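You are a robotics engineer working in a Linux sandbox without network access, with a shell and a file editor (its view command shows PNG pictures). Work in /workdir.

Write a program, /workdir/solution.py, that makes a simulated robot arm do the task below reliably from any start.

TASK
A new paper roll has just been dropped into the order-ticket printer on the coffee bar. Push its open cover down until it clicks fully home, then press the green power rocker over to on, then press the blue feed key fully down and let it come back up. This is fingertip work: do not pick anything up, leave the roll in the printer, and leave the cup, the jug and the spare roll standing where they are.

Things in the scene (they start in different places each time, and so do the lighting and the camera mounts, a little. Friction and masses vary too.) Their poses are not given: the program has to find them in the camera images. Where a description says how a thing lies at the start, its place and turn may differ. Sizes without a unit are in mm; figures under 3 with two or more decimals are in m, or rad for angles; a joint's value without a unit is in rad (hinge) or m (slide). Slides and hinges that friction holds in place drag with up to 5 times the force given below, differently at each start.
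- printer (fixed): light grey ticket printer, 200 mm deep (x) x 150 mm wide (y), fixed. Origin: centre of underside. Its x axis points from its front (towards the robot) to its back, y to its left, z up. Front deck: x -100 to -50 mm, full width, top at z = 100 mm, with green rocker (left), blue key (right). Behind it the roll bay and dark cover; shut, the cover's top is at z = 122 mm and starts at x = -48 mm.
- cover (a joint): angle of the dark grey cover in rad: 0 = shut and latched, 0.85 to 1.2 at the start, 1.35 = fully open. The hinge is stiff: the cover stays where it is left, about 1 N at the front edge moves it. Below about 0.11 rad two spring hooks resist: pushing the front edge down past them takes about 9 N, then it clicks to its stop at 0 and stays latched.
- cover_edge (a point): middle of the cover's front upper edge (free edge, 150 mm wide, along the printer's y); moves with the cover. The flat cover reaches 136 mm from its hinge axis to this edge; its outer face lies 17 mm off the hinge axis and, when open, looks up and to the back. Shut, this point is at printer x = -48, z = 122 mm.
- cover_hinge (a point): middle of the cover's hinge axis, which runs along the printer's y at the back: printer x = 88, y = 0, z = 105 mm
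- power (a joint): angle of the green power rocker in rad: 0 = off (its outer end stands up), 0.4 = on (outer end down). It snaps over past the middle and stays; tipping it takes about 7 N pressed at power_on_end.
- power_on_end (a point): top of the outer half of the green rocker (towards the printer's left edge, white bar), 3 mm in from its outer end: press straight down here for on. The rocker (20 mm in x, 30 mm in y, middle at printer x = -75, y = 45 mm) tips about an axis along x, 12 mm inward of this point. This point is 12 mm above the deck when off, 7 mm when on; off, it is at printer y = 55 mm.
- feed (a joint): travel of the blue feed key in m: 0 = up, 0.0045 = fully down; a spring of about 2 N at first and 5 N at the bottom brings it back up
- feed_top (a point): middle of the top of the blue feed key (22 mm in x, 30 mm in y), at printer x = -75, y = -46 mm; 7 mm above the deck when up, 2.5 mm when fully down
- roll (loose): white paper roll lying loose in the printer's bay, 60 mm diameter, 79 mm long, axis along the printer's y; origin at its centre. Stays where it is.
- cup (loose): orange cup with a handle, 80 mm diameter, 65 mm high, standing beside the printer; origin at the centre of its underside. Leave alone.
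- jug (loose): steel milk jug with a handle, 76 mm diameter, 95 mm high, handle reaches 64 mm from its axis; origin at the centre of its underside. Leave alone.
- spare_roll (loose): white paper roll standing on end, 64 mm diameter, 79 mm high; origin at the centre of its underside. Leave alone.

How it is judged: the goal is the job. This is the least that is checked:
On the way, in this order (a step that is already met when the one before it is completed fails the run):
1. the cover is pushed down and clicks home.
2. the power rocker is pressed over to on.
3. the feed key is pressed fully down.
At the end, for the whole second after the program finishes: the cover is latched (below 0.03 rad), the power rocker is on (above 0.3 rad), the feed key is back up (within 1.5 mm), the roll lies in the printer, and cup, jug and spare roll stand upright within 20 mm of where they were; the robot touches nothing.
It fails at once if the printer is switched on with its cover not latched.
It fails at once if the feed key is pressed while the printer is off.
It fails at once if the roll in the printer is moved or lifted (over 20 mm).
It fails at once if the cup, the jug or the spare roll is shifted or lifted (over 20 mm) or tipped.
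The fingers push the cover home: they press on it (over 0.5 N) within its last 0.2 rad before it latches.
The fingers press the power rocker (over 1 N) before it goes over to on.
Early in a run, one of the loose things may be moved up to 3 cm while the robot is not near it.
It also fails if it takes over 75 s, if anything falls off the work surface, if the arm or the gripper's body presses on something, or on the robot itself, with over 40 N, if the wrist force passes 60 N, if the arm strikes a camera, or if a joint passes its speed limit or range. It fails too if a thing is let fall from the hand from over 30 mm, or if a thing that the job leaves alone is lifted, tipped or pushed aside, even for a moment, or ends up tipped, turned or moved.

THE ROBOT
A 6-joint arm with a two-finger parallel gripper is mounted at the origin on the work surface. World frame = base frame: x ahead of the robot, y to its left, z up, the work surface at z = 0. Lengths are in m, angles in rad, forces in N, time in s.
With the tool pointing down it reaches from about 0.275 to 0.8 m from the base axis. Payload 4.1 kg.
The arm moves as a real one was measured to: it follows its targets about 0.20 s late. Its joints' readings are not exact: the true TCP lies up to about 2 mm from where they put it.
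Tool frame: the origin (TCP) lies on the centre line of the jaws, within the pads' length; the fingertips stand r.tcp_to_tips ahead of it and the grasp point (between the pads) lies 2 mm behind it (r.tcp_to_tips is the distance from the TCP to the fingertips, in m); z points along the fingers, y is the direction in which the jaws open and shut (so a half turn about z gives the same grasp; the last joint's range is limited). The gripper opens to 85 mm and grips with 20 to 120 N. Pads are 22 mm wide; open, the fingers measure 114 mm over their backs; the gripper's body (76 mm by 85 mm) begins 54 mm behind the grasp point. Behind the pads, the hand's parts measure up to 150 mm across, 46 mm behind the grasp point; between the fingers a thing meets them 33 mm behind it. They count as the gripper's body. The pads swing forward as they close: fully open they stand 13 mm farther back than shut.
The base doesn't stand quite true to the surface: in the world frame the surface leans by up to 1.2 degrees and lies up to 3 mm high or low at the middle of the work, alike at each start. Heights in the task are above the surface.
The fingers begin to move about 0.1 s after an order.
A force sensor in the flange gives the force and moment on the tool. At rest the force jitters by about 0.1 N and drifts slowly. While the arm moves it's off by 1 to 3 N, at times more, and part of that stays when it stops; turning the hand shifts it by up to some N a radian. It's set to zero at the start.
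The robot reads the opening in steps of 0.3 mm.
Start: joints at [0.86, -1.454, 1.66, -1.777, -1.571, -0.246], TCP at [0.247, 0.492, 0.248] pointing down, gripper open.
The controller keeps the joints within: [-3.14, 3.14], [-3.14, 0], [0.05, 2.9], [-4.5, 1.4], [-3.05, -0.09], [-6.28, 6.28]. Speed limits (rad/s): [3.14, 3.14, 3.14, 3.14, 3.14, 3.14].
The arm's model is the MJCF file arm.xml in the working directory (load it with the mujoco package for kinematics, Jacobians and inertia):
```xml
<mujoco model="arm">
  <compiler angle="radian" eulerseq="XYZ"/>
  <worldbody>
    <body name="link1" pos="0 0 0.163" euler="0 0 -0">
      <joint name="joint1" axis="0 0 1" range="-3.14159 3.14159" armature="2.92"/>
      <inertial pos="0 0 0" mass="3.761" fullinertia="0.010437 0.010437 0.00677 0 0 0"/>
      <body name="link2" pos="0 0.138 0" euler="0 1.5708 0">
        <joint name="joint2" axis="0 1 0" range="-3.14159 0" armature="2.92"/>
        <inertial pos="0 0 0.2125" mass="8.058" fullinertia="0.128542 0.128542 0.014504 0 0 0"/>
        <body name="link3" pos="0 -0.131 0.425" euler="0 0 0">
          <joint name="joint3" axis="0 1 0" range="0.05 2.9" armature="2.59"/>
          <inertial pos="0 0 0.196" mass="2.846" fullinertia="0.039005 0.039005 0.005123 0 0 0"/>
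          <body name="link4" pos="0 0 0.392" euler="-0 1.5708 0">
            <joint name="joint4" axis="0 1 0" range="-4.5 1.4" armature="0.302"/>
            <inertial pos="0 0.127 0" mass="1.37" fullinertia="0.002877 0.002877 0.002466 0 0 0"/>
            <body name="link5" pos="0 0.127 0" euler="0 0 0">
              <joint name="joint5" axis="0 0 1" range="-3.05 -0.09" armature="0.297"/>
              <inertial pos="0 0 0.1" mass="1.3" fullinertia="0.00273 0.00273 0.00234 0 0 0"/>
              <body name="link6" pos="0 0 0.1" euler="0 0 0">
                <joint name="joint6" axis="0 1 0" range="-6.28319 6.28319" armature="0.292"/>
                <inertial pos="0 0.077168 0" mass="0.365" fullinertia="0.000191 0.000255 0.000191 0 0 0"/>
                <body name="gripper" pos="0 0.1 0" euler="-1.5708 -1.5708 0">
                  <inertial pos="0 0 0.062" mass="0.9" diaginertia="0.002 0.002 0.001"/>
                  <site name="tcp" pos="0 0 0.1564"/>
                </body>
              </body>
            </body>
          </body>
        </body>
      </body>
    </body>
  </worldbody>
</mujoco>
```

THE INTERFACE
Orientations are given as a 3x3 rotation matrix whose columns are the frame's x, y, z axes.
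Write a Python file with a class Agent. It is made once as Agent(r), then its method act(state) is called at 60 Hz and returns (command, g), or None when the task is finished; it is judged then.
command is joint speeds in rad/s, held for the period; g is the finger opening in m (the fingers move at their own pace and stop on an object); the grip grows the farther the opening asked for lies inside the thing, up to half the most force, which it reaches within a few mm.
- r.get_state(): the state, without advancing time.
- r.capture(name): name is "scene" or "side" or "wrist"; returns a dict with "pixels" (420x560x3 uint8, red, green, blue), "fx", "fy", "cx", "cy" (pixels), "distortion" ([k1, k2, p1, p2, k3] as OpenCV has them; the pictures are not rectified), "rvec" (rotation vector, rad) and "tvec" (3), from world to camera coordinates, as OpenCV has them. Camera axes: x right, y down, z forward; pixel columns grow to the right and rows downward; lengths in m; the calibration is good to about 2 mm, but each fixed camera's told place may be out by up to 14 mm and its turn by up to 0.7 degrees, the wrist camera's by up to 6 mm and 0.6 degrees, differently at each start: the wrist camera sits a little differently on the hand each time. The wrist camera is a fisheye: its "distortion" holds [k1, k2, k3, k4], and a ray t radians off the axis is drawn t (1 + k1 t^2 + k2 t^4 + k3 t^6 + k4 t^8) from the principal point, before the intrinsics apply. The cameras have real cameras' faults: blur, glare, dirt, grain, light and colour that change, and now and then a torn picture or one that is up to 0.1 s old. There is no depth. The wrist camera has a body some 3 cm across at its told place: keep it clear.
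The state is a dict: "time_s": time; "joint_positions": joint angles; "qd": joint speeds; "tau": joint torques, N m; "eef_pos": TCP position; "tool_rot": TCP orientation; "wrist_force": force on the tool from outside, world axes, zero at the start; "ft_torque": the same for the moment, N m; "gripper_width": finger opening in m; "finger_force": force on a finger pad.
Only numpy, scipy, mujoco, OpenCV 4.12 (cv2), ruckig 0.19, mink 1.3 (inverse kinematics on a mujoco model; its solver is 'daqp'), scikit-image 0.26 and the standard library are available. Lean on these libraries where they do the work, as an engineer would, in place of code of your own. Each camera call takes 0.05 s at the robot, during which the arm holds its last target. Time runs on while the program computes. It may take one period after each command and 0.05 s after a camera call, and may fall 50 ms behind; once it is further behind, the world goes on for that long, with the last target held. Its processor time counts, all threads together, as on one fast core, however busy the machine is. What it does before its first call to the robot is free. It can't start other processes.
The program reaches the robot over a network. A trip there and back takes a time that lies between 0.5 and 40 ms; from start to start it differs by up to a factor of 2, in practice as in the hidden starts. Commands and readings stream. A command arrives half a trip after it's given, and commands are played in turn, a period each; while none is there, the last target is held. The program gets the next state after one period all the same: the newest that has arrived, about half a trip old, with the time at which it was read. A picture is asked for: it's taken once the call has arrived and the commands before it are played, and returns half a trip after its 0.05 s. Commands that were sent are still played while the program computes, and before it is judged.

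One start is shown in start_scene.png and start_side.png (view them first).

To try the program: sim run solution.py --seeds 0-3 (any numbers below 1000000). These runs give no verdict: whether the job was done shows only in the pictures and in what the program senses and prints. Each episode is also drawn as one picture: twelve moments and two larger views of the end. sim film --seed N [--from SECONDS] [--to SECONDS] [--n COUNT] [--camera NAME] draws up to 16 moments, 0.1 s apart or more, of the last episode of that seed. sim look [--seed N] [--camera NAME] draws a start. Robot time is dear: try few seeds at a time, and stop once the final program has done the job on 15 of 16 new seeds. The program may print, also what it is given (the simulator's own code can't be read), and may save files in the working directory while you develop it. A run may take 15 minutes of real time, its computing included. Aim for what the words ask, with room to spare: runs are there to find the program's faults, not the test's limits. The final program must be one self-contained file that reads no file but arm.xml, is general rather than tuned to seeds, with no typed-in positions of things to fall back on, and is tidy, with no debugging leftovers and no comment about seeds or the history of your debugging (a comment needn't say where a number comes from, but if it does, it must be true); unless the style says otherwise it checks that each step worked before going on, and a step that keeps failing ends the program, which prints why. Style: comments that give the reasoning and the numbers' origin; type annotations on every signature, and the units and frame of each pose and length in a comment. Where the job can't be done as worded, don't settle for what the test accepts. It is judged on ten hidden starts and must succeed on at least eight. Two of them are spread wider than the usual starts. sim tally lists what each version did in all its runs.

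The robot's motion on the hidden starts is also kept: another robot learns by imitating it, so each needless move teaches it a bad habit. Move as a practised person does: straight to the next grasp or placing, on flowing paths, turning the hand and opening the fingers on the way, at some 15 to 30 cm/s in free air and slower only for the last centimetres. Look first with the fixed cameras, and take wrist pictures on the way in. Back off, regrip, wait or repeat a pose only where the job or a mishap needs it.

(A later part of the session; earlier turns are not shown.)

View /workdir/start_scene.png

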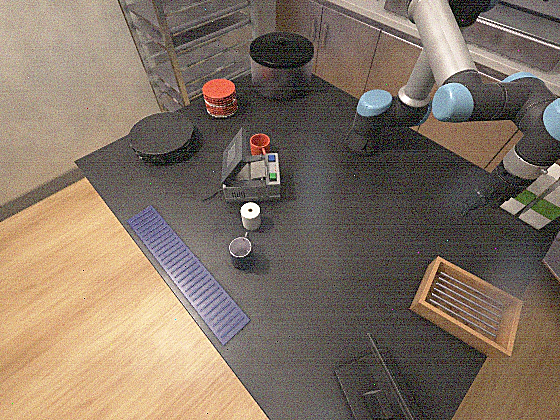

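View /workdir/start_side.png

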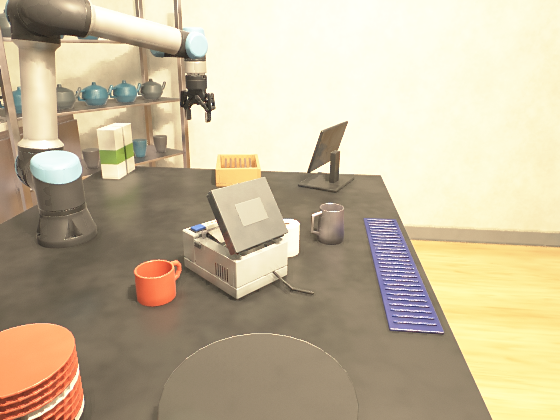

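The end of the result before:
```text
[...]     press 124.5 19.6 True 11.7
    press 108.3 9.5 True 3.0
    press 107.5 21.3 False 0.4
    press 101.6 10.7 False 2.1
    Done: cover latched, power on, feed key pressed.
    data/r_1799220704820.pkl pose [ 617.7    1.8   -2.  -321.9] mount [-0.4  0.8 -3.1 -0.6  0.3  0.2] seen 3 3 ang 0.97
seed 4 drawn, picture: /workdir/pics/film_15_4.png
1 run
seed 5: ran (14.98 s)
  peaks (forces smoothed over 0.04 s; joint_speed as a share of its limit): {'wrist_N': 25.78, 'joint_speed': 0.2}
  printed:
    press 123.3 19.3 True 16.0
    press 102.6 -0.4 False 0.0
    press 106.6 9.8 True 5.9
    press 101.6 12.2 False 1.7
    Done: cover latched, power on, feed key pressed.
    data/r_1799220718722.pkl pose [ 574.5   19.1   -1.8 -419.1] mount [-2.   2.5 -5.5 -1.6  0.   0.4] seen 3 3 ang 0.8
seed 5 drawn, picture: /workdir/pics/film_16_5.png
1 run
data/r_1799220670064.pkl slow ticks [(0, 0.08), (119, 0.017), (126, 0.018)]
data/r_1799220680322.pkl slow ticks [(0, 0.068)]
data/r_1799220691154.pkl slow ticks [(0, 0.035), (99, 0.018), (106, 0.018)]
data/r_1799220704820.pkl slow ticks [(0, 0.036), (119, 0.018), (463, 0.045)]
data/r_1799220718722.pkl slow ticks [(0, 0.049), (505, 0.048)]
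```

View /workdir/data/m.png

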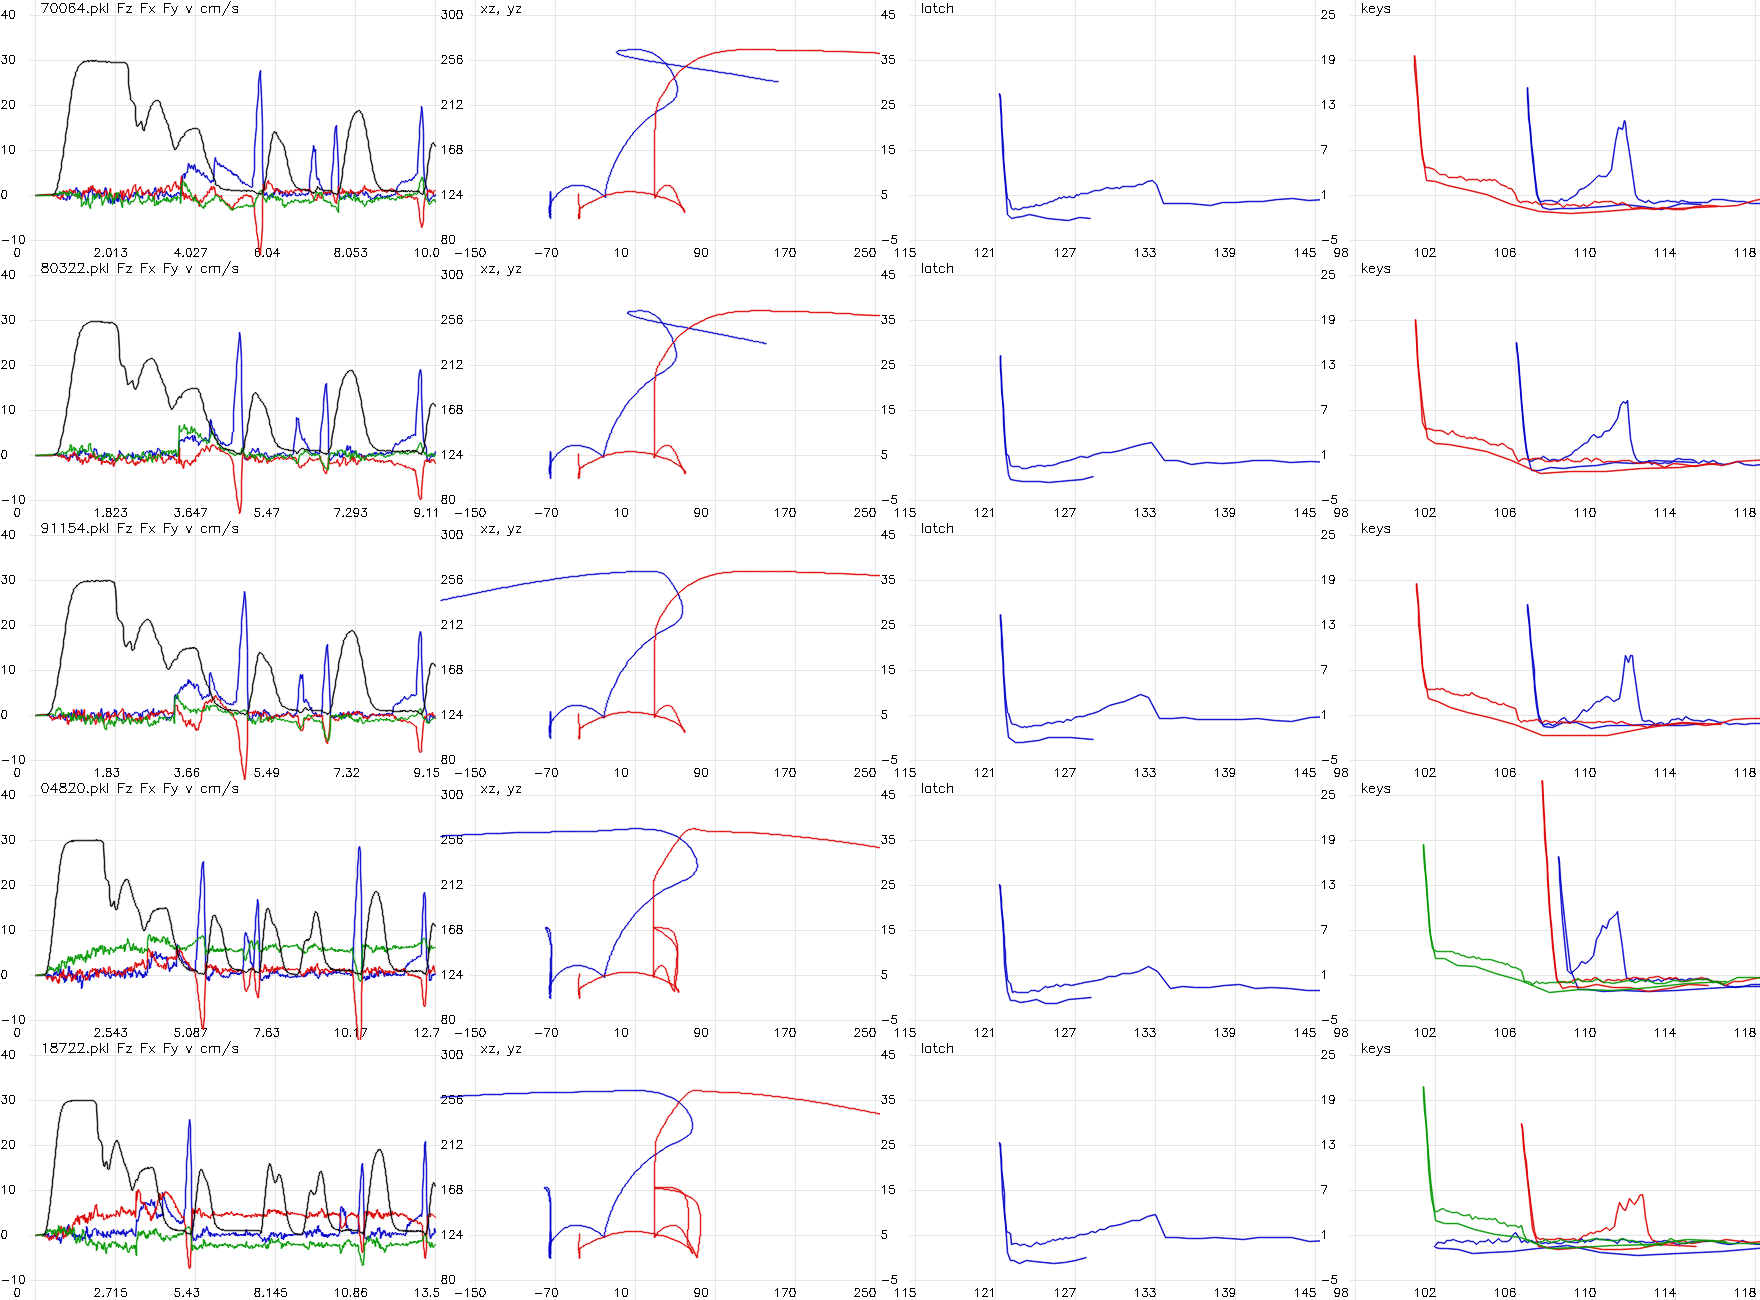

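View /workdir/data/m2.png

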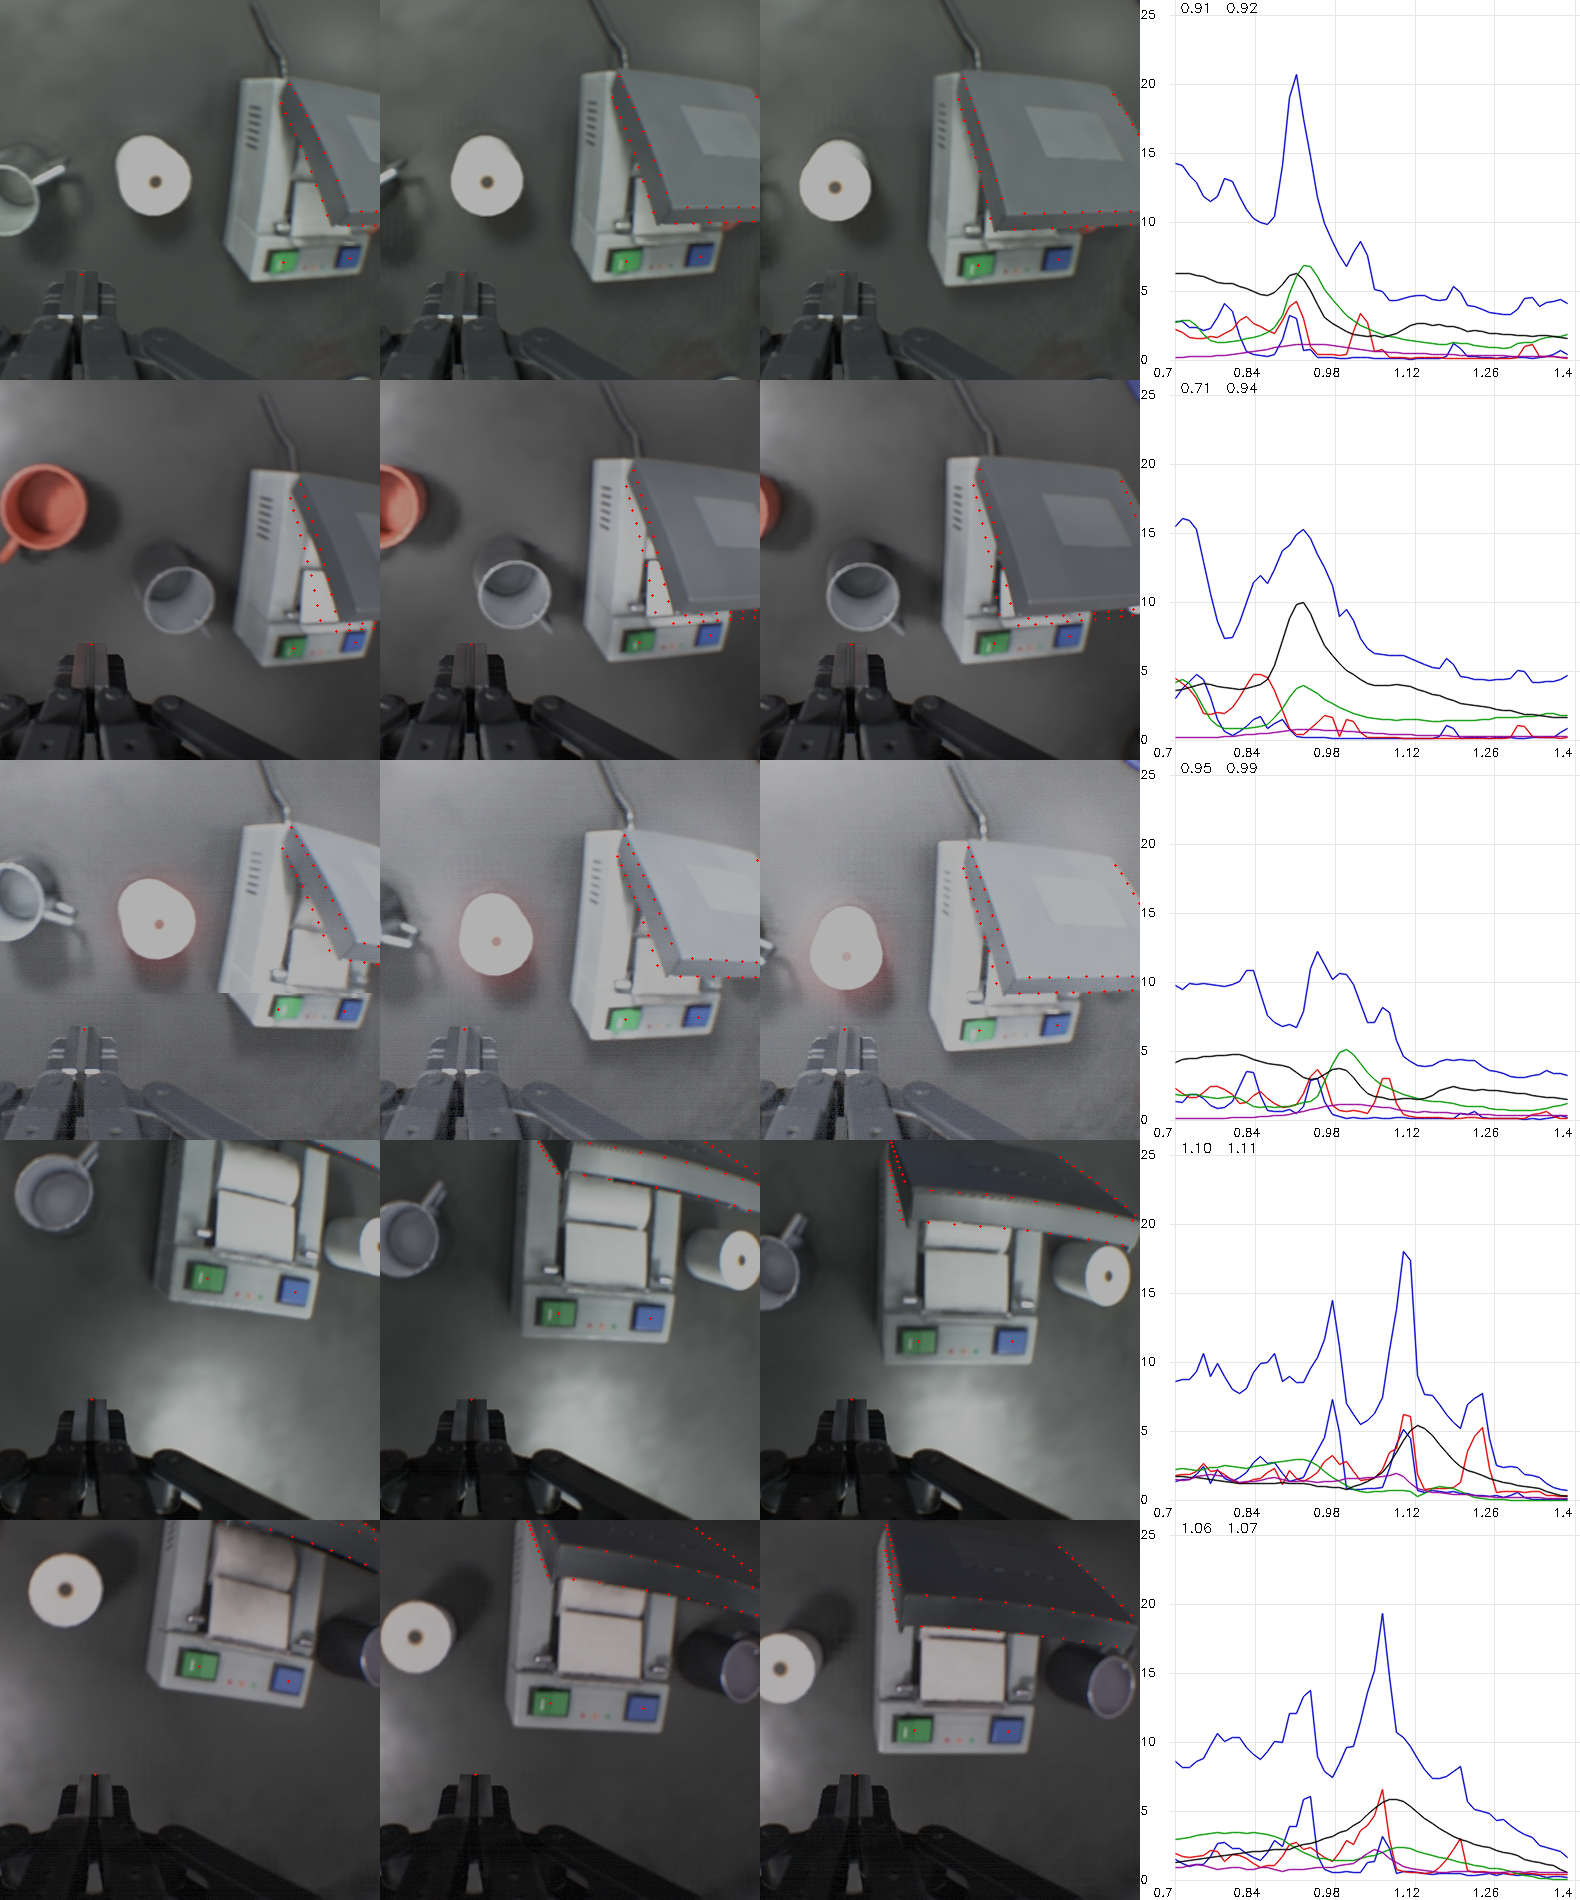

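```bash
cd /workdir; python - <<'E'
s=open('solution.py').read()
def rep(a,b):
    global s
    assert s.count(a)==1,a
    s=s.replace(a,b)
rep('COVER_OPEN = 1.35\n','COVER_LEAST_OPEN, COVER_OPEN = 0.85, 1.35\n')
rep('np.arange(0.7, COVER_OPEN + 0.1, 0.0125)','np.arange(COVER_LEAST_OPEN - 0.15, COVER_OPEN + 0.1, 0.0125)')
rep('''        return min(angles[np.flatnonzero(peaks >= 0.6 * peaks.max())[-1]], COVER_OPEN)
''','''        peaks[angles < COVER_LEAST_OPEN - 0.05] = 0  # the deck's own edges lie there
        fitting = angles[peaks >= 0.5 * peaks.max()]
        return float(np.clip(fitting[-1], COVER_LEAST_OPEN, COVER_OPEN))
''')
rep('COVER_TOP + 0.007:','COVER_TOP + 0.008:')
rep('the hooks are met 13 mm above','the hooks are met 12 mm above')
rep('''# Speeds (m/s) and accelerations (m/s^2) of the fingertips.
FREE_SPEED, LOOK_SPEED, SWEEP_SPEED, HOP_SPEED, HOOK_SPEED = 0.30, 0.22, 0.15, 0.20, 0.05
''','''# Speeds (m/s) and accelerations (m/s^2) of the fingertips.
FREE_SPEED = 0.30  # across the bar
LOOK_SPEED = 0.22  # over the printer, while its pose is being settled
SWEEP_SPEED = 0.15  # round with the cover
HOOK_SPEED = 0.05  # into the spring hooks
HOP_SPEED = 0.20  # from one press to the next
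''')
rep('''        self.sightings: list[Sighting] = []
''','''        self.sightings: list[Sighting] = []
''')
rep('''self.finger_votes = np.zeros(len(self.SHIFTS))''','''self.finger_votes = np.zeros(len(self.SHIFTS))  # how well the fingers' edges fit each shift''')
rep('''        pair = find_keys(view, 61, lambda''','''        # From here a key is 35 to 55 pixels wide; 0.13 m allows for the fixed cameras' error.
        pair = find_keys(view, 61, lambda''')
rep('''        if np.all((sizes''','''        if np.all((sizes''')
rep('''looks too small, and its middle is off.
''','''looks too small, and its middle is off.
        # Their tops are 20 or 22 mm by 30 mm; the bounds are along the printer's x and y, in m.
''')
rep('''                if pair := find_keys(view, 17, within_reach):''','''                if pair := find_keys(view, 17, within_reach):  # a key is 8 to 12 pixels wide''')
rep('''        goal = np.array([HINGE_X, PUSH_Y, CRUISE_HEIGHT])
''','''        goal = np.array([HINGE_X, PUSH_Y, CRUISE_HEIGHT])  # like `look`: printer frame, m
''')
rep('''        back = self.aim() - goal
''','''        back = self.aim() - goal
        # 0.165 m short of it, both keys are in view and there is still room to bend the path.
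''')
rep('''        lead = np.array([PAD_HALF_WIDTH, 0, 0])  # the pads touch with their leading edge
''','''        # All points are in the printer frame, in m. The pads touch with their leading edge.
        lead = np.array([PAD_HALF_WIDTH, 0, 0])
''')
rep('''        shift = np.zeros(3)
''','''        shift = np.zeros(3)  # printer frame, m
''')
rep('''CRUISE_HEIGHT = 0.262  # 2 cm over the fully open cover
''','''CRUISE_HEIGHT = 0.262  # 2 cm over the fully open cover
CLOSE_LOOK_HEIGHT = 0.17  # with the cover shut, both keys are still in view from here
''')
s=s.replace('look_again(0.17)','look_again(CLOSE_LOOK_HEIGHT)')
rep('''(-0.11, 0.08)):''','''(-0.11, 0.08)):  # printer frame, m''')
rep('''        def residuals(x: Array) -> Array:
''','''        def residuals(x: Array) -> Array:
            """Misfits, each in units of its spread, of x = printer pose (world) and mount."""
''')
open('solution.py','w').write(s)
E
cat > dev/off3.py <<'E'
import sys;sys.path.insert(0,'.')
import pickle,glob
from solution import *
for f in sorted(glob.glob('data/r_*')):
    log,pics,pr=pickle.load(open(f,'rb'));st=log[0][0];W=[View(c,True) for n,c,_ in pics if n=='wrist'];w=W[0];T=st['tool_rot']
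    F=PrinterFinder(log[1][2],(T.T@w.rotation.T,T.T@(w.centre-st['eef_pos'])))
    for v in W[1:4]:F.add(v)
    F.fit();V=F.finger_votes;k=V.argmax();far=np.abs(F.SHIFTS-F.SHIFTS[k]).max(1)>4
    print(round(F.cover_angle(),2),len(F.sightings),len(F.agreed()),F.SHIFTS[k],'runner-up %.2f'%(V[far].max()/V[k]),[round(find_keys(s.view,61,lambda p:np.linalg.norm(p-F.pose[:3],axis=1)<.25).score) for s in F.sightings])
E
python dev/off3.py; awk 'length>104{print FILENAME": "FNR}' solution.py; cat solution.py
```

```text
1.16 3 3 [-9 10] runner-up 0.56 [56, 57, 57]
0.89 3 3 [ 6 13] runner-up 0.55 [51, 53, 55]
1.16 3 3 [-9 10] runner-up 0.54 [57, 56, 58]
0.89 3 3 [ 6 13] runner-up 0.55 [53, 57, 53]
1.01 3 3 [ 4 13] runner-up 0.59 [57, 35, 50]
0.9 3 2 [2 7] runner-up 0.54 [67, 71, 71]
0.94 3 3 [-10  12] runner-up 0.79 [64, 61, 59]
0.95 3 3 [1 2] runner-up 0.63 [57, 57, 60]
1.0 3 2 [-7  7] runner-up 0.80 [67, 65, 63]
1.12 3 3 [ 1 -3] runner-up 0.61 [55, 47, 45]
1.07 3 3 [ 5 -8] runner-up 0.53 [53, 51, 55]
solution.py: 631
solution.py: 659
"""Shut the ticket printer's cover, switch it on and press its feed key, with shut fingertips.

The green rocker and the blue key are the only small, strongly coloured pair on the bar, and
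together they fix the printer's pose. A fixed camera gives it to about 2 cm, wrist pictures on the
way in to about 2 mm. Each press ends on force and is checked by its force and its depth.

Units are m, rad, N and s unless said otherwise. Frames:
  world    the robot's base frame
  printer  origin in the middle of its underside, x to its back, y to its left, z up
  tool     origin at the TCP, z along the fingers, y across the jaws, x towards the wrist camera
A "pose" is [x, y, z, yaw] in the world frame. The hand always points down; its pose is that of
the middle of its fingertips, with the heading of the tool's x axis as yaw.
"""
from collections.abc import Callable, Generator, Iterator
from dataclasses import dataclass
from itertools import product
from typing import Any

import cv2
import mink
import mujoco
import numpy as np
from scipy.interpolate import CubicSpline
from scipy.ndimage import gaussian_filter1d, grey_opening, median_filter
from scipy.optimize import least_squares
from scipy.spatial.transform import Rotation

Array = np.ndarray
Picture = dict[str, Any]
Command = tuple[Array, float]  # joint speeds (rad/s), finger opening (m)
Motion = Generator[Command, None, Any]

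DT = 1 / 60  # control period, s
UP = np.array([0.0, 0.0, 1.0, 0.0])  # world z, as a change of pose

# The printer, from the task's description (printer frame, m and rad).
HINGE_X, HINGE_Z = 0.088, 0.105
COVER_LENGTH, COVER_HALF_WIDTH = 0.136, 0.075
COVER_FACE = 0.017  # outer face, off the hinge axis
COVER_TOP = 0.122  # height of the outer face when shut
COVER_LEAST_OPEN, COVER_OPEN = 0.85, 1.35
COVER_FRONT_DEPTH, COVER_SIDE_DEPTH = 0.018, 0.022  # its rims, measured in wrist pictures
ROCKER_OFF_TOP, ROCKER_ON_TOP = 0.112, 0.107
FEED_UP_TOP, FEED_DOWN_TOP = 0.107, 0.1025
# Middles of the green and the blue blob. Some of a key's side shows in its blob, so the middle
# lies a little below the key's top.
KEYS = np.array([[-0.075, 0.045, 0.107], [-0.075, -0.046, 0.1055]])
KEY_SPACING = 0.091

# Where the fingertips press (printer frame, m).
PAD_HALF_WIDTH = 0.011  # along x; across the shut jaws (y) the tips measure 13.4 mm in pictures
PUSH_RADIUS = 0.120  # hinge to the pads' leading edge: long lever, 16 mm in from the cover's edge
PUSH_Y = 0.030  # on the side the hand comes from and the rocker lies on
# The tips must cover the rocker's outer end (y = 58 mm) but not its axis (45 mm), or they would
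# hold it level. Meeting it with their middle at 57 mm leaves some 6 mm to spare either way.
ROCKER_TOUCH = np.array([-0.075, 0.057, ROCKER_OFF_TOP])
# The rocker's top lies well above its axis, so its end swings outwards as it sinks. The tips go
# with it (m per m of descent): pressed straight down, it can jam on the pads' friction.
ROCKER_STROKE = np.array([0.0, 0.55, -1.0])
FEED_TOUCH = np.array([-0.075, -0.046, FEED_UP_TOP])
DOWN = np.array([0.0, 0.0, -1.0])
CRUISE_HEIGHT = 0.262  # 2 cm over the fully open cover
CLOSE_LOOK_HEIGHT = 0.17  # with the cover shut, both keys are still in view from here

# The shut fingertips as the wrist camera sees them, measured in its pictures: the edges of one
# finger as (y, z) pairs on the tool frame's plane x = PAD_HALF_WIDTH, m. The other is its mirror.
TIP_POINT = np.array([PAD_HALF_WIDTH, 0.0, 0.0132])
FINGER_EDGES = 1e-3 * np.array([
    [[0.0, 13.2], [6.7, 13.2]], [[6.7, 13.2], [6.7, -20.7]], [[1.5, 13.2], [1.5, -20.7]],
    [[6.7, 3.8], [11.1, 3.8]], [[11.1, 3.8], [12.9, -1.2]], [[12.9, -1.2], [12.9, -20.7]],
    [[1.5, -20.7], [6.7, -20.7]]])

# Speeds (m/s) and accelerations (m/s^2) of the fingertips.
FREE_SPEED = 0.30  # across the bar
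LOOK_SPEED = 0.22  # over the printer, while its pose is being settled
SWEEP_SPEED = 0.15  # round with the cover
HOOK_SPEED = 0.05  # into the spring hooks
HOP_SPEED = 0.20  # from one press to the next
ACCELERATION = 0.7  # along and across the path; the arm's lag then cuts a bend by under 5 mm
# The arm runs on for a moment after a stop is felt, so the last millimetres go slowly and the
# hand leaves briskly.
PRESS_SPEED, LIFT_OFF_SPEED = 0.009, 0.07
LAG_TICKS = 12  # periods by which the arm trails its target (0.2 s)
BUMP_FORCE = 25.0  # N; a rise by more than this outside a press is a collision
TRIES = 3


class StepFailed(Exception):
    """A step did not work and cannot be put right; the message says why."""


# ---------------------------------------------------------------------------------- geometry


def to_world(printer: Array, points: Array) -> Array:
    """Printer-frame points (m) in the world frame, for the given printer pose."""
    c, s = np.cos(printer[3]), np.sin(printer[3])
    return np.asarray(points) @ np.array([[c, s, 0], [-s, c, 0], [0, 0, 1]]) + printer[:3]


def to_printer(printer: Array, points: Array) -> Array:
    """World points (m) in the frame of the printer at the given pose."""
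    c, s = np.cos(printer[3]), np.sin(printer[3])
    return (points - printer[:3]) @ np.array([[c, -s, 0], [s, c, 0], [0, 0, 1]])


def on_cover(angle: float, radius: float, y: float, off: float = COVER_FACE) -> Array:
    """Printer-frame point (m) `radius` along the cover and `off` outwards from its hinge axis."""
    c, s = np.cos(angle), np.sin(angle)
    return np.array([HINGE_X - radius * c + off * s, y, HINGE_Z + radius * s + off * c])


def cover_edges(angle: float) -> Array:
    """The cover's edges that show from its front left, as pairs of printer-frame points (m)."""
    reach, side = COVER_LENGTH, COVER_HALF_WIDTH
    front = [[on_cover(angle, reach, y, COVER_FACE - depth) for y in (side, -side)]
             for depth in (0.0, COVER_FRONT_DEPTH)]
    sides = [[on_cover(angle, radius, y, COVER_FACE - depth) for radius in (reach, 0.0)]
             for y, depth in ((side, 0.0), (side, COVER_SIDE_DEPTH), (-side, 0.0))]
    return np.array(front + sides)


def pose_from_keys(keys: Array) -> Array:
    """Printer pose (world) that puts its green and blue key at these two world points (m)."""
    left = keys[0] - keys[1]
    pose = np.array([0.0, 0.0, 0.0, np.arctan2(-left[0], left[1])])
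    pose[:3] = (keys - to_world(pose, KEYS)).mean(axis=0)
    return pose


# ------------------------------------------------------------------------------------ vision


class View:
    """A picture with its camera's model.

    A `mount` is the camera's true pose in its told frame: shift (m), then rotation vector (rad).
    """

    def __init__(self, picture: Picture, fisheye: bool) -> None:
        self.pixels = picture["pixels"]
        self.lens = cv2.fisheye if fisheye else cv2
        self.matrix = np.array([[picture["fx"], 0, picture["cx"]],
                                [0, picture["fy"], picture["cy"]], [0, 0, 1.0]])
        self.distortion = np.asarray(picture["distortion"], float)
        self.rotation = cv2.Rodrigues(np.asarray(picture["rvec"], float))[0]  # world to camera
        self.centre = -self.rotation.T @ picture["tvec"]  # world, m

    def project(self, points: Array, mount: Array = np.zeros(6)) -> Array:
        """Pixels (column, row) of world points (m)."""
        local = (points - self.centre) @ self.rotation.T - mount[:3]
        pixels = self.lens.projectPoints(local.reshape(-1, 1, 3), -mount[3:], np.zeros(3),
                                         self.matrix, self.distortion)[0]
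        return pixels.reshape(-1, 2)

    def on_key_plane(self, pixels: Array) -> Array:
        """World points (m) at the keys' height that are seen at these pixels."""
        flat = self.lens.undistortPoints(pixels.reshape(-1, 1, 2).astype(float), self.matrix,
                                         self.distortion).reshape(-1, 2)
        rays = np.c_[flat, np.ones(len(flat))] @ self.rotation
        return self.centre + rays * ((KEYS[:, 2].mean() - self.centre[2]) / rays[:, 2:])

    def gradient(self) -> Array:
        """Brightness gradient (along columns, along rows), root-compressed so that a faint edge
        that fits all along counts for more than a strong one that fits in part."""
        grey = cv2.cvtColor(self.pixels, cv2.COLOR_RGB2GRAY).astype(np.float32)
        grey = cv2.GaussianBlur(grey, (0, 0), 1.0)
        gx, gy = cv2.Sobel(grey, -1, 1, 0), cv2.Sobel(grey, -1, 0, 1)
        scale = 1 / np.sqrt(cv2.magnitude(gx, gy) + 4.0)
        return cv2.merge([gx * scale, gy * scale])


@dataclass
class Blob:
    """A patch of one colour, laid onto the plane of the keys."""
    middle: Array  # world, m
    outline: Array  # world, m
    strength: float  # grey levels by which its colour stands out


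def key_tints(view: View) -> list[Array]:
    """How green and how blue each pixel is, with the colour cast taken out (the bar is grey)."""
    image = cv2.GaussianBlur(view.pixels.astype(np.float32), (0, 0), 1.3)
    grey = np.median(image[140:340:4, 140:420:4].reshape(-1, 3), axis=0) + 1
    red, green, blue = (c * float(grey.mean() / g) for c, g in zip(cv2.split(image), grey))
    # Overexposure turns the blue key cyan, so a little more blue than green has to do.
    return [np.maximum(np.minimum(green - red, green - blue), 0),
            np.maximum(np.minimum(blue - red, 2.5 * (blue - green)), 0)]


def find_blobs(view: View, tint: Array, size: int, near: Callable[[Array], Array]) -> list[Blob]:
    """The strongest patches under `size` pixels wide whose world position `near` accepts."""
    kernel = np.ones((size, size), np.uint8)
    tint = cv2.morphologyEx(np.minimum(tint, 255).astype(np.uint8), cv2.MORPH_TOPHAT, kernel)
    rows, columns = np.nonzero((tint == cv2.dilate(tint, kernel)) & (tint > 9))
    if not len(rows):
        return []
    wanted = near(view.on_key_plane(np.c_[columns, rows]))
    rows, columns = rows[wanted], columns[wanted]
    blobs, taken = [], np.zeros(tint.shape, bool)
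    for k in np.argsort(tint[rows, columns])[::-1]:
        row, column = rows[k], columns[k]
        if taken[row, column]:
            continue
        top, left = max(row - size, 0), max(column - size, 0)
        window = np.s_[top:row + size, left:column + size]
        # A low threshold keeps both halves of the rocker, which catch the light differently.
        labels = cv2.connectedComponents((tint[window] > 0.4 * tint[row, column]).view(np.uint8))[1]
        patch = labels == labels[row - top, column - left]
        taken[window] |= patch
        hull = cv2.convexHull(cv2.findNonZero(patch.view(np.uint8))) + [left, top]
        outline = view.on_key_plane(hull)
        moments = cv2.moments((1e3 * outline[:, :2]).astype(np.float32))  # in mm
        if 100 < moments["m00"] < 2500:  # a key's top has 600 to 660 mm^2
            middle = 1e-3 * np.array([moments["m10"], moments["m01"]]) / moments["m00"]
            blobs.append(Blob(np.r_[middle, outline[0, 2]], outline, float(tint[row, column])))
        if len(blobs) == 4:
            break
    return blobs


@dataclass
class KeyPair:
    """A green and a blue blob that may be the keys."""
    blobs: tuple[Blob, Blob]
    pose: Array  # of the printer, world
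    score: float  # grey levels; mostly the fainter blob's strength, less for a wrong spacing


def find_keys(view: View, size: int, near: Callable[[Array], Array]) -> KeyPair | None:
    """The best green and blue blob that lie as the keys do, with the front to the robot."""
    greens, blues = (find_blobs(view, tint, size, near) for tint in key_tints(view))
    pairs = []
    for green, blue in product(greens, blues):
        pose = pose_from_keys(np.array([green.middle, blue.middle]))
        misfit = (np.linalg.norm(green.middle - blue.middle) - KEY_SPACING) / 0.03
        score = 2 / (1 / green.strength + 1 / blue.strength) * (1 - misfit**2)
        if score > 10 and pose[:2] @ [np.cos(pose[3]), np.sin(pose[3])] > 0:
            pairs.append(KeyPair((green, blue), pose, score))
    return max(pairs, key=lambda pair: pair.score, default=None)


def within_reach(points: Array) -> Array:
    """Which world points (m) lie ahead of the robot, within its reach with the tool down."""
    distance = np.hypot(points[:, 0], points[:, 1])
    return (points[:, 0] > 0.1) & (distance > 0.275) & (distance < 0.8)


def edge_samples(view: View, edges: Array, count: int, mount: Array) -> tuple[Array, Array]:
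    """Pixels along straight edges (pairs of world points, m) and the edges' unit normals there."""
    share = np.linspace(0.08, 0.92, count)[None, :, None]
    points = edges[:, :1] + share * (edges[:, 1:] - edges[:, :1])
    pixels = view.project(points.reshape(-1, 3), mount).reshape(len(edges), count, 2)
    along = np.gradient(pixels, axis=1)
    along /= np.linalg.norm(along, axis=2, keepdims=True) + 1e-9
    return pixels.reshape(-1, 2), (along[..., ::-1] * [1, -1]).reshape(-1, 2)


def edge_strength(gradient: Array, pixels: Array, normals: Array) -> Array:
    """Size of the gradient across the edge at each pixel (a grid of them); 0 off the picture."""
    values = cv2.remap(gradient, pixels.astype(np.float32), None, cv2.INTER_LINEAR)
    return np.abs(values[..., 0] * normals[..., 0] + values[..., 1] * normals[..., 1])


@dataclass
class Sighting:
    """A wrist picture that shows both keys."""
    view: View
    gradient: Array
    keys: Array  # pixels of the green and the blue key's middle
    pose: Array  # printer pose (world) by this picture alone, with the camera as told


class PrinterFinder:
    """Estimates the printer's pose from wrist pictures, along with the camera's mounting error.

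    That error (6 mm, 0.6 degrees) would use up the rocker's whole tolerance. The shut fingertips
    are in every picture at a known place on the hand, and so they measure it.
    """

    # How far the fingertips may lie from their told place in the picture: 6 mm at 0.16 m and
    # 0.6 degrees make 18 pixels, and the rest is to spare.
    SHIFTS = np.stack(np.meshgrid(np.arange(-26, 27), np.arange(-26, 27)), axis=-1).reshape(-1, 2)

    def __init__(self, pose: Array, camera_in_tool: tuple[Array, Array]) -> None:
        self.pose = pose  # printer, world
        self.mount = np.zeros(6)
        self.camera_rotation, self.camera_centre = camera_in_tool  # camera to tool; tool frame, m
        self.sightings: list[Sighting] = []
        self.finger_votes = np.zeros(len(self.SHIFTS))  # how well the fingers' edges fit each shift
        self.felt_height: float | None = None  # world z of the printer's origin, by touch, m
< truncated lines 305-415 >
...(model)
        self.task = mink.FrameTask("tcp", "site", position_cost=1.0, orientation_cost=0.3)
        fastest = {model.joint(j).name: 2.5 for j in range(model.njnt)}  # of the 3.14 rad/s allowed
        self.limits = [mink.ConfigurationLimit(model), mink.VelocityLimit(model, fastest)]
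        self.target = np.zeros(4)  # hand pose last asked for, world
        self.velocity = np.zeros(4)  # its change per second

    def hand_pose(self, state: dict[str, Any]) -> Array:
        """The measured hand pose (world)."""
        rotation = state["tool_rot"]
        tips = state["eef_pos"] + self.tcp_to_tips * rotation[:, 2]
        return np.r_[tips, np.arctan2(rotation[1, 0], rotation[0, 0])]

    def start(self, state: dict[str, Any]) -> None:
        """Take over the arm where it stands."""
        self.joints.update(state["joint_positions"])
        self.target = self.hand_pose(state)

    def command(self, pose: Array) -> Command:
        """The command that moves the target to this hand pose (world), fingers shut."""
        c, s = np.cos(pose[3]), np.sin(pose[3])
        rotation = mink.SO3.from_matrix(np.array([[c, s, 0], [s, -c, 0], [0, 0, -1.0]]))
        tcp = pose[:3] + [0, 0, self.tcp_to_tips]
        self.task.set_target(mink.SE3.from_rotation_and_translation(rotation, tcp))
        speeds = mink.solve_ik(self.joints, [self.task], DT, "daqp", damping=1e-6, limits=self.limits)
        self.joints.integrate_inplace(speeds, DT)
        self.target, self.velocity = pose, (pose - self.target) / DT
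        return speeds, 0.0


class Press:
    """What the fingertips have felt on their way down, one entry per period."""

    def __init__(self) -> None:
        self.heights: list[float] = []  # printer frame, m
        self.forces: list[float] = []  # upwards, N

    def gave_way(self) -> bool:
        """Whether the force has risen and then fallen by 3.5 N or more, as at a snap."""
        forces = median_filter(self.forces, 3, mode="nearest")
        peak = np.maximum.accumulate(forces)
        return bool(np.any((peak > 3.5) & (peak - forces > 3.5) & (forces < 0.5 * peak)))

    def travel(self) -> float:
        """How far the tips have sunk since they first met 3 N, in m."""
        touching = median_filter(self.forces, 3, mode="nearest") > 3.0
        return self.heights[touching.argmax()] - self.heights[-1] if touching.any() else 0.0

    def rocker_at_stop(self) -> bool:
        """Whether the rocker has snapped over and resists again, or will not give at 20 N."""
        return self.forces[-1] > (8.0 if self.gave_way() else 20.0)


class Agent:
    """Runs the job as a generator that yields one command per period."""

    def __init__(self, r: Any) -> None:
        self.robot = r
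        self.arm = Arm(r.tcp_to_tips)
        self.finder: PrinterFinder
        self.state: dict[str, Any] = {}
        self.forces: list[Array] = []  # wrist force in each period so far, world axes, N
        self.clear_from = 0  # the period by which the last press's force has died away
        self.job = self.run()

    def act(self, state: dict[str, Any]) -> Command | None:
        """The next command, or None when the job is over."""
        self.state = state
        self.forces.append(state["wrist_force"])
        return next(self.job, None)

    def run(self) -> Iterator[Command]:
        """The whole job."""
        self.arm.start(self.state)
        try:
            self.find_printer()
        except StepFailed as failure:
            print(f"Stopped: {failure}.")
            return
        try:
            yield from self.come_in()
            yield from self.shut_cover()
            yield from self.switch_on()
            yield from self.press_feed()
        except StepFailed as failure:
            print(f"Stopped: {failure}.")
        else:
            print("Done: cover latched, power on, feed key pressed.")
        yield from self.withdraw()

    # ---- moving and feeling

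    def hand_at(self, point: Array) -> Array:
        """Hand pose (world) square to the printer, with the tips at a printer-frame point (m)."""
        return np.r_[to_world(self.finder.pose, point), self.finder.pose[3]]

    def aim(self) -> Array:
        """Where the fingertips were last sent (printer frame, m)."""
        return to_printer(self.finder.pose, self.arm.target[:3])

    def path(self, points: list[Array], speeds: list[float], end_speed: float = 0.0) -> Array:
        """Hand poses (world) from the present target on through printer-frame points (m)."""
        poses = np.array([self.arm.target] + [self.hand_at(point) for point in points])
        return plan(poses, speeds, self.arm.velocity, end_speed)

    def follow(self, poses: Array) -> Motion:
        """Move along hand poses (world), one per period, and give up at a collision."""
        for pose in poses:
            # The reading wanders as the hand turns, so it is compared with the recent past.
            jump = self.forces[-1] - np.median(self.forces[-30:], axis=0)
            if len(self.forces) > self.clear_from and np.linalg.norm(jump) > BUMP_FORCE:
                self.arm.velocity = LIFT_OFF_SPEED * UP
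                raise StepFailed("the hand ran into something")
            yield self.arm.command(pose)

    def settle(self) -> Motion:
        """Let the lagging arm arrive."""
        for _ in range(2 * LAG_TICKS):
            yield self.arm.command(self.arm.target)

    def resting_force(self) -> float:
        """The upward force (N) read of late; to be asked for while the fingers touch nothing."""
        return float(np.median(self.forces[-20:], axis=0)[2])

    def press(self, stroke: Array, lowest: float, rest: float,
              done: Callable[[Press], bool]) -> Generator[Command, None, Press]:
        """Go slowly down along `stroke` (printer frame, per m of descent) until `done`, or until
        the target is at `lowest` (printer z, m). Forces count from `rest` (N)."""
        step = (self.hand_at(stroke) - self.hand_at(np.zeros(3))) * PRESS_SPEED * DT
        felt = Press()
        while True:
            felt.heights.append(self.arm.hand_pose(self.state)[2] - self.finder.pose[2])
            felt.forces.append(self.forces[-1][2] - rest)
            if done(felt) or self.aim()[2] < lowest:
                self.arm.velocity = LIFT_OFF_SPEED * UP
                self.clear_from = len(self.forces) + 3 * LAG_TICKS
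                return felt
            yield self.arm.command(self.arm.target + step)

    def hop_to(self, touch: Array, stroke: Array, height: float) -> Motion:
        """Arc over at `height` (printer z, m) and come down along `stroke` to 4 mm over `touch`."""
        start, end = self.aim(), touch - 0.004 * stroke
        top = max(height, start[2])
        points = [np.r_[(start + share * (end - start))[:2], top] for share in (0.25, 0.8)]
        yield from self.follow(self.path(points + [end], [HOP_SPEED] * 3, PRESS_SPEED))

    def withdraw(self) -> Motion:
        """Lift the hand clear, which also lets the feed key come back up."""
        poses = np.array([self.arm.target, self.arm.target + 0.04 * UP])
        for pose in plan(poses, [HOP_SPEED], self.arm.velocity, 0.0):
            yield self.arm.command(pose)

    # ---- looking

    def find_printer(self) -> None:
        """Get the printer's rough pose from a fixed camera, and the wrist camera's told mount."""
        wrist = View(self.robot.capture("wrist"), fisheye=True)
        tool, tcp = self.state["tool_rot"], self.state["eef_pos"]
        camera_in_tool = (tool.T @ wrist.rotation.T, tool.T @ (wrist.centre - tcp))
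        # The scene camera looks down more steeply, and so places the keys better. The side camera
        # helps out when the cover or glare hides them: grain alone can score up to about 25.
        for _ in range(TRIES):
            pairs = []
            for name in ("scene", "side"):
                pictures = [self.robot.capture(name) for _ in range(3)]
                pixels = np.median([p["pixels"] for p in pictures], axis=0)  # less grain, no tear
                view = View({**pictures[0], "pixels": pixels}, fisheye=False)
                if pair := find_keys(view, 17, within_reach):  # a key is 8 to 12 pixels wide
                    pairs.append(pair)
                    if pair.score > 35:
                        break
            if pairs:
                self.finder = PrinterFinder(max(pairs, key=lambda p: p.score).pose, camera_in_tool)
                return
        raise StepFailed("no fixed camera shows the printer's keys")

    def take_wrist_picture(self) -> None:
        """Hand the finder one more picture."""
        self.finder.add(View(self.robot.capture("wrist"), fisheye=True))

    def look_again(self, height: float) -> Motion:
        """After a mishap, find the keys afresh from a standstill at `height` (printer z, m).
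        Each try looks from another place, in case glare or dirt was in the way."""
        for x, y in ((-0.08, 0.03), (-0.12, -0.02), (-0.11, 0.08)):  # printer frame, m
            here = self.aim()
            rise = [np.r_[here[:2], height - 0.01]] if here[2] < height - 0.03 else []
            points = rise + [np.array([x, y, height])]
            yield from self.follow(self.path(points, [HOP_SPEED] * len(points)))
            yield from self.settle()
            self.finder.sightings.clear()
            for _ in range(3):
                self.take_wrist_picture()
            if self.finder.fit():
                return
        raise StepFailed("the wrist camera does not show the keys")

    # ---- the steps

    def come_in(self) -> Motion:
        """Head for the back of the cover and fix the printer's pose from pictures on the way."""
        goal = np.array([HINGE_X, PUSH_Y, CRUISE_HEIGHT])  # like `look`: printer frame, m
        back = self.aim() - goal
        # 0.165 m short of it, both keys are in view and there is still room to bend the path.
        look = goal + 0.165 * back / np.linalg.norm(back)
        # From farther back than x = 10 mm, the cover begins to hide the keys from the camera.
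        look[0], look[2] = min(look[0], 0.01), CRUISE_HEIGHT
        poses = self.path([look, goal], [FREE_SPEED, LOOK_SPEED], SWEEP_SPEED)
        last = np.linalg.norm(poses[:, :3] - self.hand_at(look)[:3], axis=1).argmin() + LAG_TICKS
        # Three pictures, so that a bad one is outvoted; the last as the arm itself passes `look`.
        *stretches, onwards = np.split(poses, [last - 14, last - 7, last])
        for stretch in stretches:
            yield from self.follow(stretch)
            self.take_wrist_picture()
        yield from self.follow(onwards[:1])
        if not self.finder.fit():
            yield from self.look_again(CRUISE_HEIGHT)

    def shut_cover(self) -> Motion:
        """Hook the fingertips behind the cover, swing it down and press it home."""
        angle, rest = self.finder.cover_angle(), self.resting_force()
        # All points are in the printer frame, in m. The pads touch with their leading edge.
        lead = np.array([PAD_HALF_WIDTH, 0, 0])
        behind = on_cover(angle, PUSH_RADIUS, PUSH_Y) + lead
        # Cross 18 mm over the cover's edge, come down 12 mm behind its face, then go round with it.
        over = np.r_[behind[:2] + [0.008, 0.02], on_cover(angle, COVER_LENGTH, 0.0)[2] + 0.018]
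        # The hooks begin at 0.11 rad; 0.06 rad leaves 7 mm for the error of the printer's height.
        angles = np.r_[np.linspace(angle - 0.15, 0.15, 6), 0.06]
        arc = [on_cover(a, PUSH_RADIUS, PUSH_Y) + lead for a in angles]
        speeds = [LOOK_SPEED] + [SWEEP_SPEED] * 7 + [HOOK_SPEED]
        yield from self.follow(self.path([over, behind + [0.012, 0.003, 0.004]] + arc, speeds, PRESS_SPEED))
        # Hooks and hinge together take up to about 16 N here, so only the stop resists more. The
        # height tells the two apart as well: the hooks are met 12 mm above the stop.
        for force in (19.0, 28.0):
            felt = yield from self.press(DOWN, COVER_TOP - 0.012, rest, lambda p: p.forces[-1] > force)
            if felt.forces[-1] <= force:
                raise StepFailed("the fingers did not find the cover under them")
            if felt.heights[-1] < COVER_TOP + 0.008:
                # The contact gives by about 0.5 mm under this force.
                self.finder.felt_height = self.finder.pose[2] + felt.heights[-1] + 0.0005 - COVER_TOP
                self.finder.fit()
                return
        raise StepFailed("the cover does not go down past its hooks")

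    def switch_on(self) -> Motion:
        """Tip the rocker over, and make sure of it: the feed key must not be pressed before."""
        shift = np.zeros(3)  # printer frame, m
        for attempt in range(TRIES):
            if attempt:
                yield from self.look_again(CLOSE_LOOK_HEIGHT)
            yield from self.hop_to(ROCKER_TOUCH + shift, ROCKER_STROKE, COVER_TOP + 0.010)
            felt = yield from self.press(ROCKER_STROKE, ROCKER_ON_TOP - 0.006, self.resting_force(),
                                         Press.rocker_at_stop)
            # Tips that miss the rocker or slip off its end meet nothing at its height.
            on_rocker = felt.rocker_at_stop() and felt.heights[-1] > ROCKER_ON_TOP - 0.003
            # Its end sinks 5 mm in all. Tips too near the axis stop after 3 mm, holding it level.
            snapped = felt.gave_way() and felt.travel() > 0.004
            # An earlier try may have tipped it already; then it lies low and does not move.
            was_on = attempt > 0 and felt.travel() < 0.0015 and felt.heights[-1] < ROCKER_ON_TOP + 0.0015
            if on_rocker and (snapped or was_on):
                return
            shift[1] += 0.003 if on_rocker else -0.003  # held level: farther out; missed: farther in
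        raise StepFailed("the power rocker does not snap over to on")

    def press_feed(self) -> Motion:
        """Press the feed key to its stop: twice the 5 N that its spring has at the bottom."""
        for attempt in range(TRIES):
            if attempt:
                yield from self.look_again(CLOSE_LOOK_HEIGHT)
            yield from self.hop_to(FEED_TOUCH, DOWN, ROCKER_OFF_TOP + 0.012)
            felt = yield from self.press(DOWN, FEED_DOWN_TOP - 0.007, self.resting_force(),
                                         lambda p: p.forces[-1] > 10.0)
            # Unlike the deck beside it, the key resists with its spring all through its travel.
            above_stop = np.array(felt.heights) - felt.heights[-1]
            spring = np.array(felt.forces)[(above_stop > 0.001) & (above_stop < 0.004)]
            at_stop = felt.forces[-1] > 10.0 and abs(felt.heights[-1] - FEED_DOWN_TOP) < 0.003
            if at_stop and len(spring) and np.median(spring) > 1.0:
                return
        raise StepFailed("the feed key does not go down to its stop")
```

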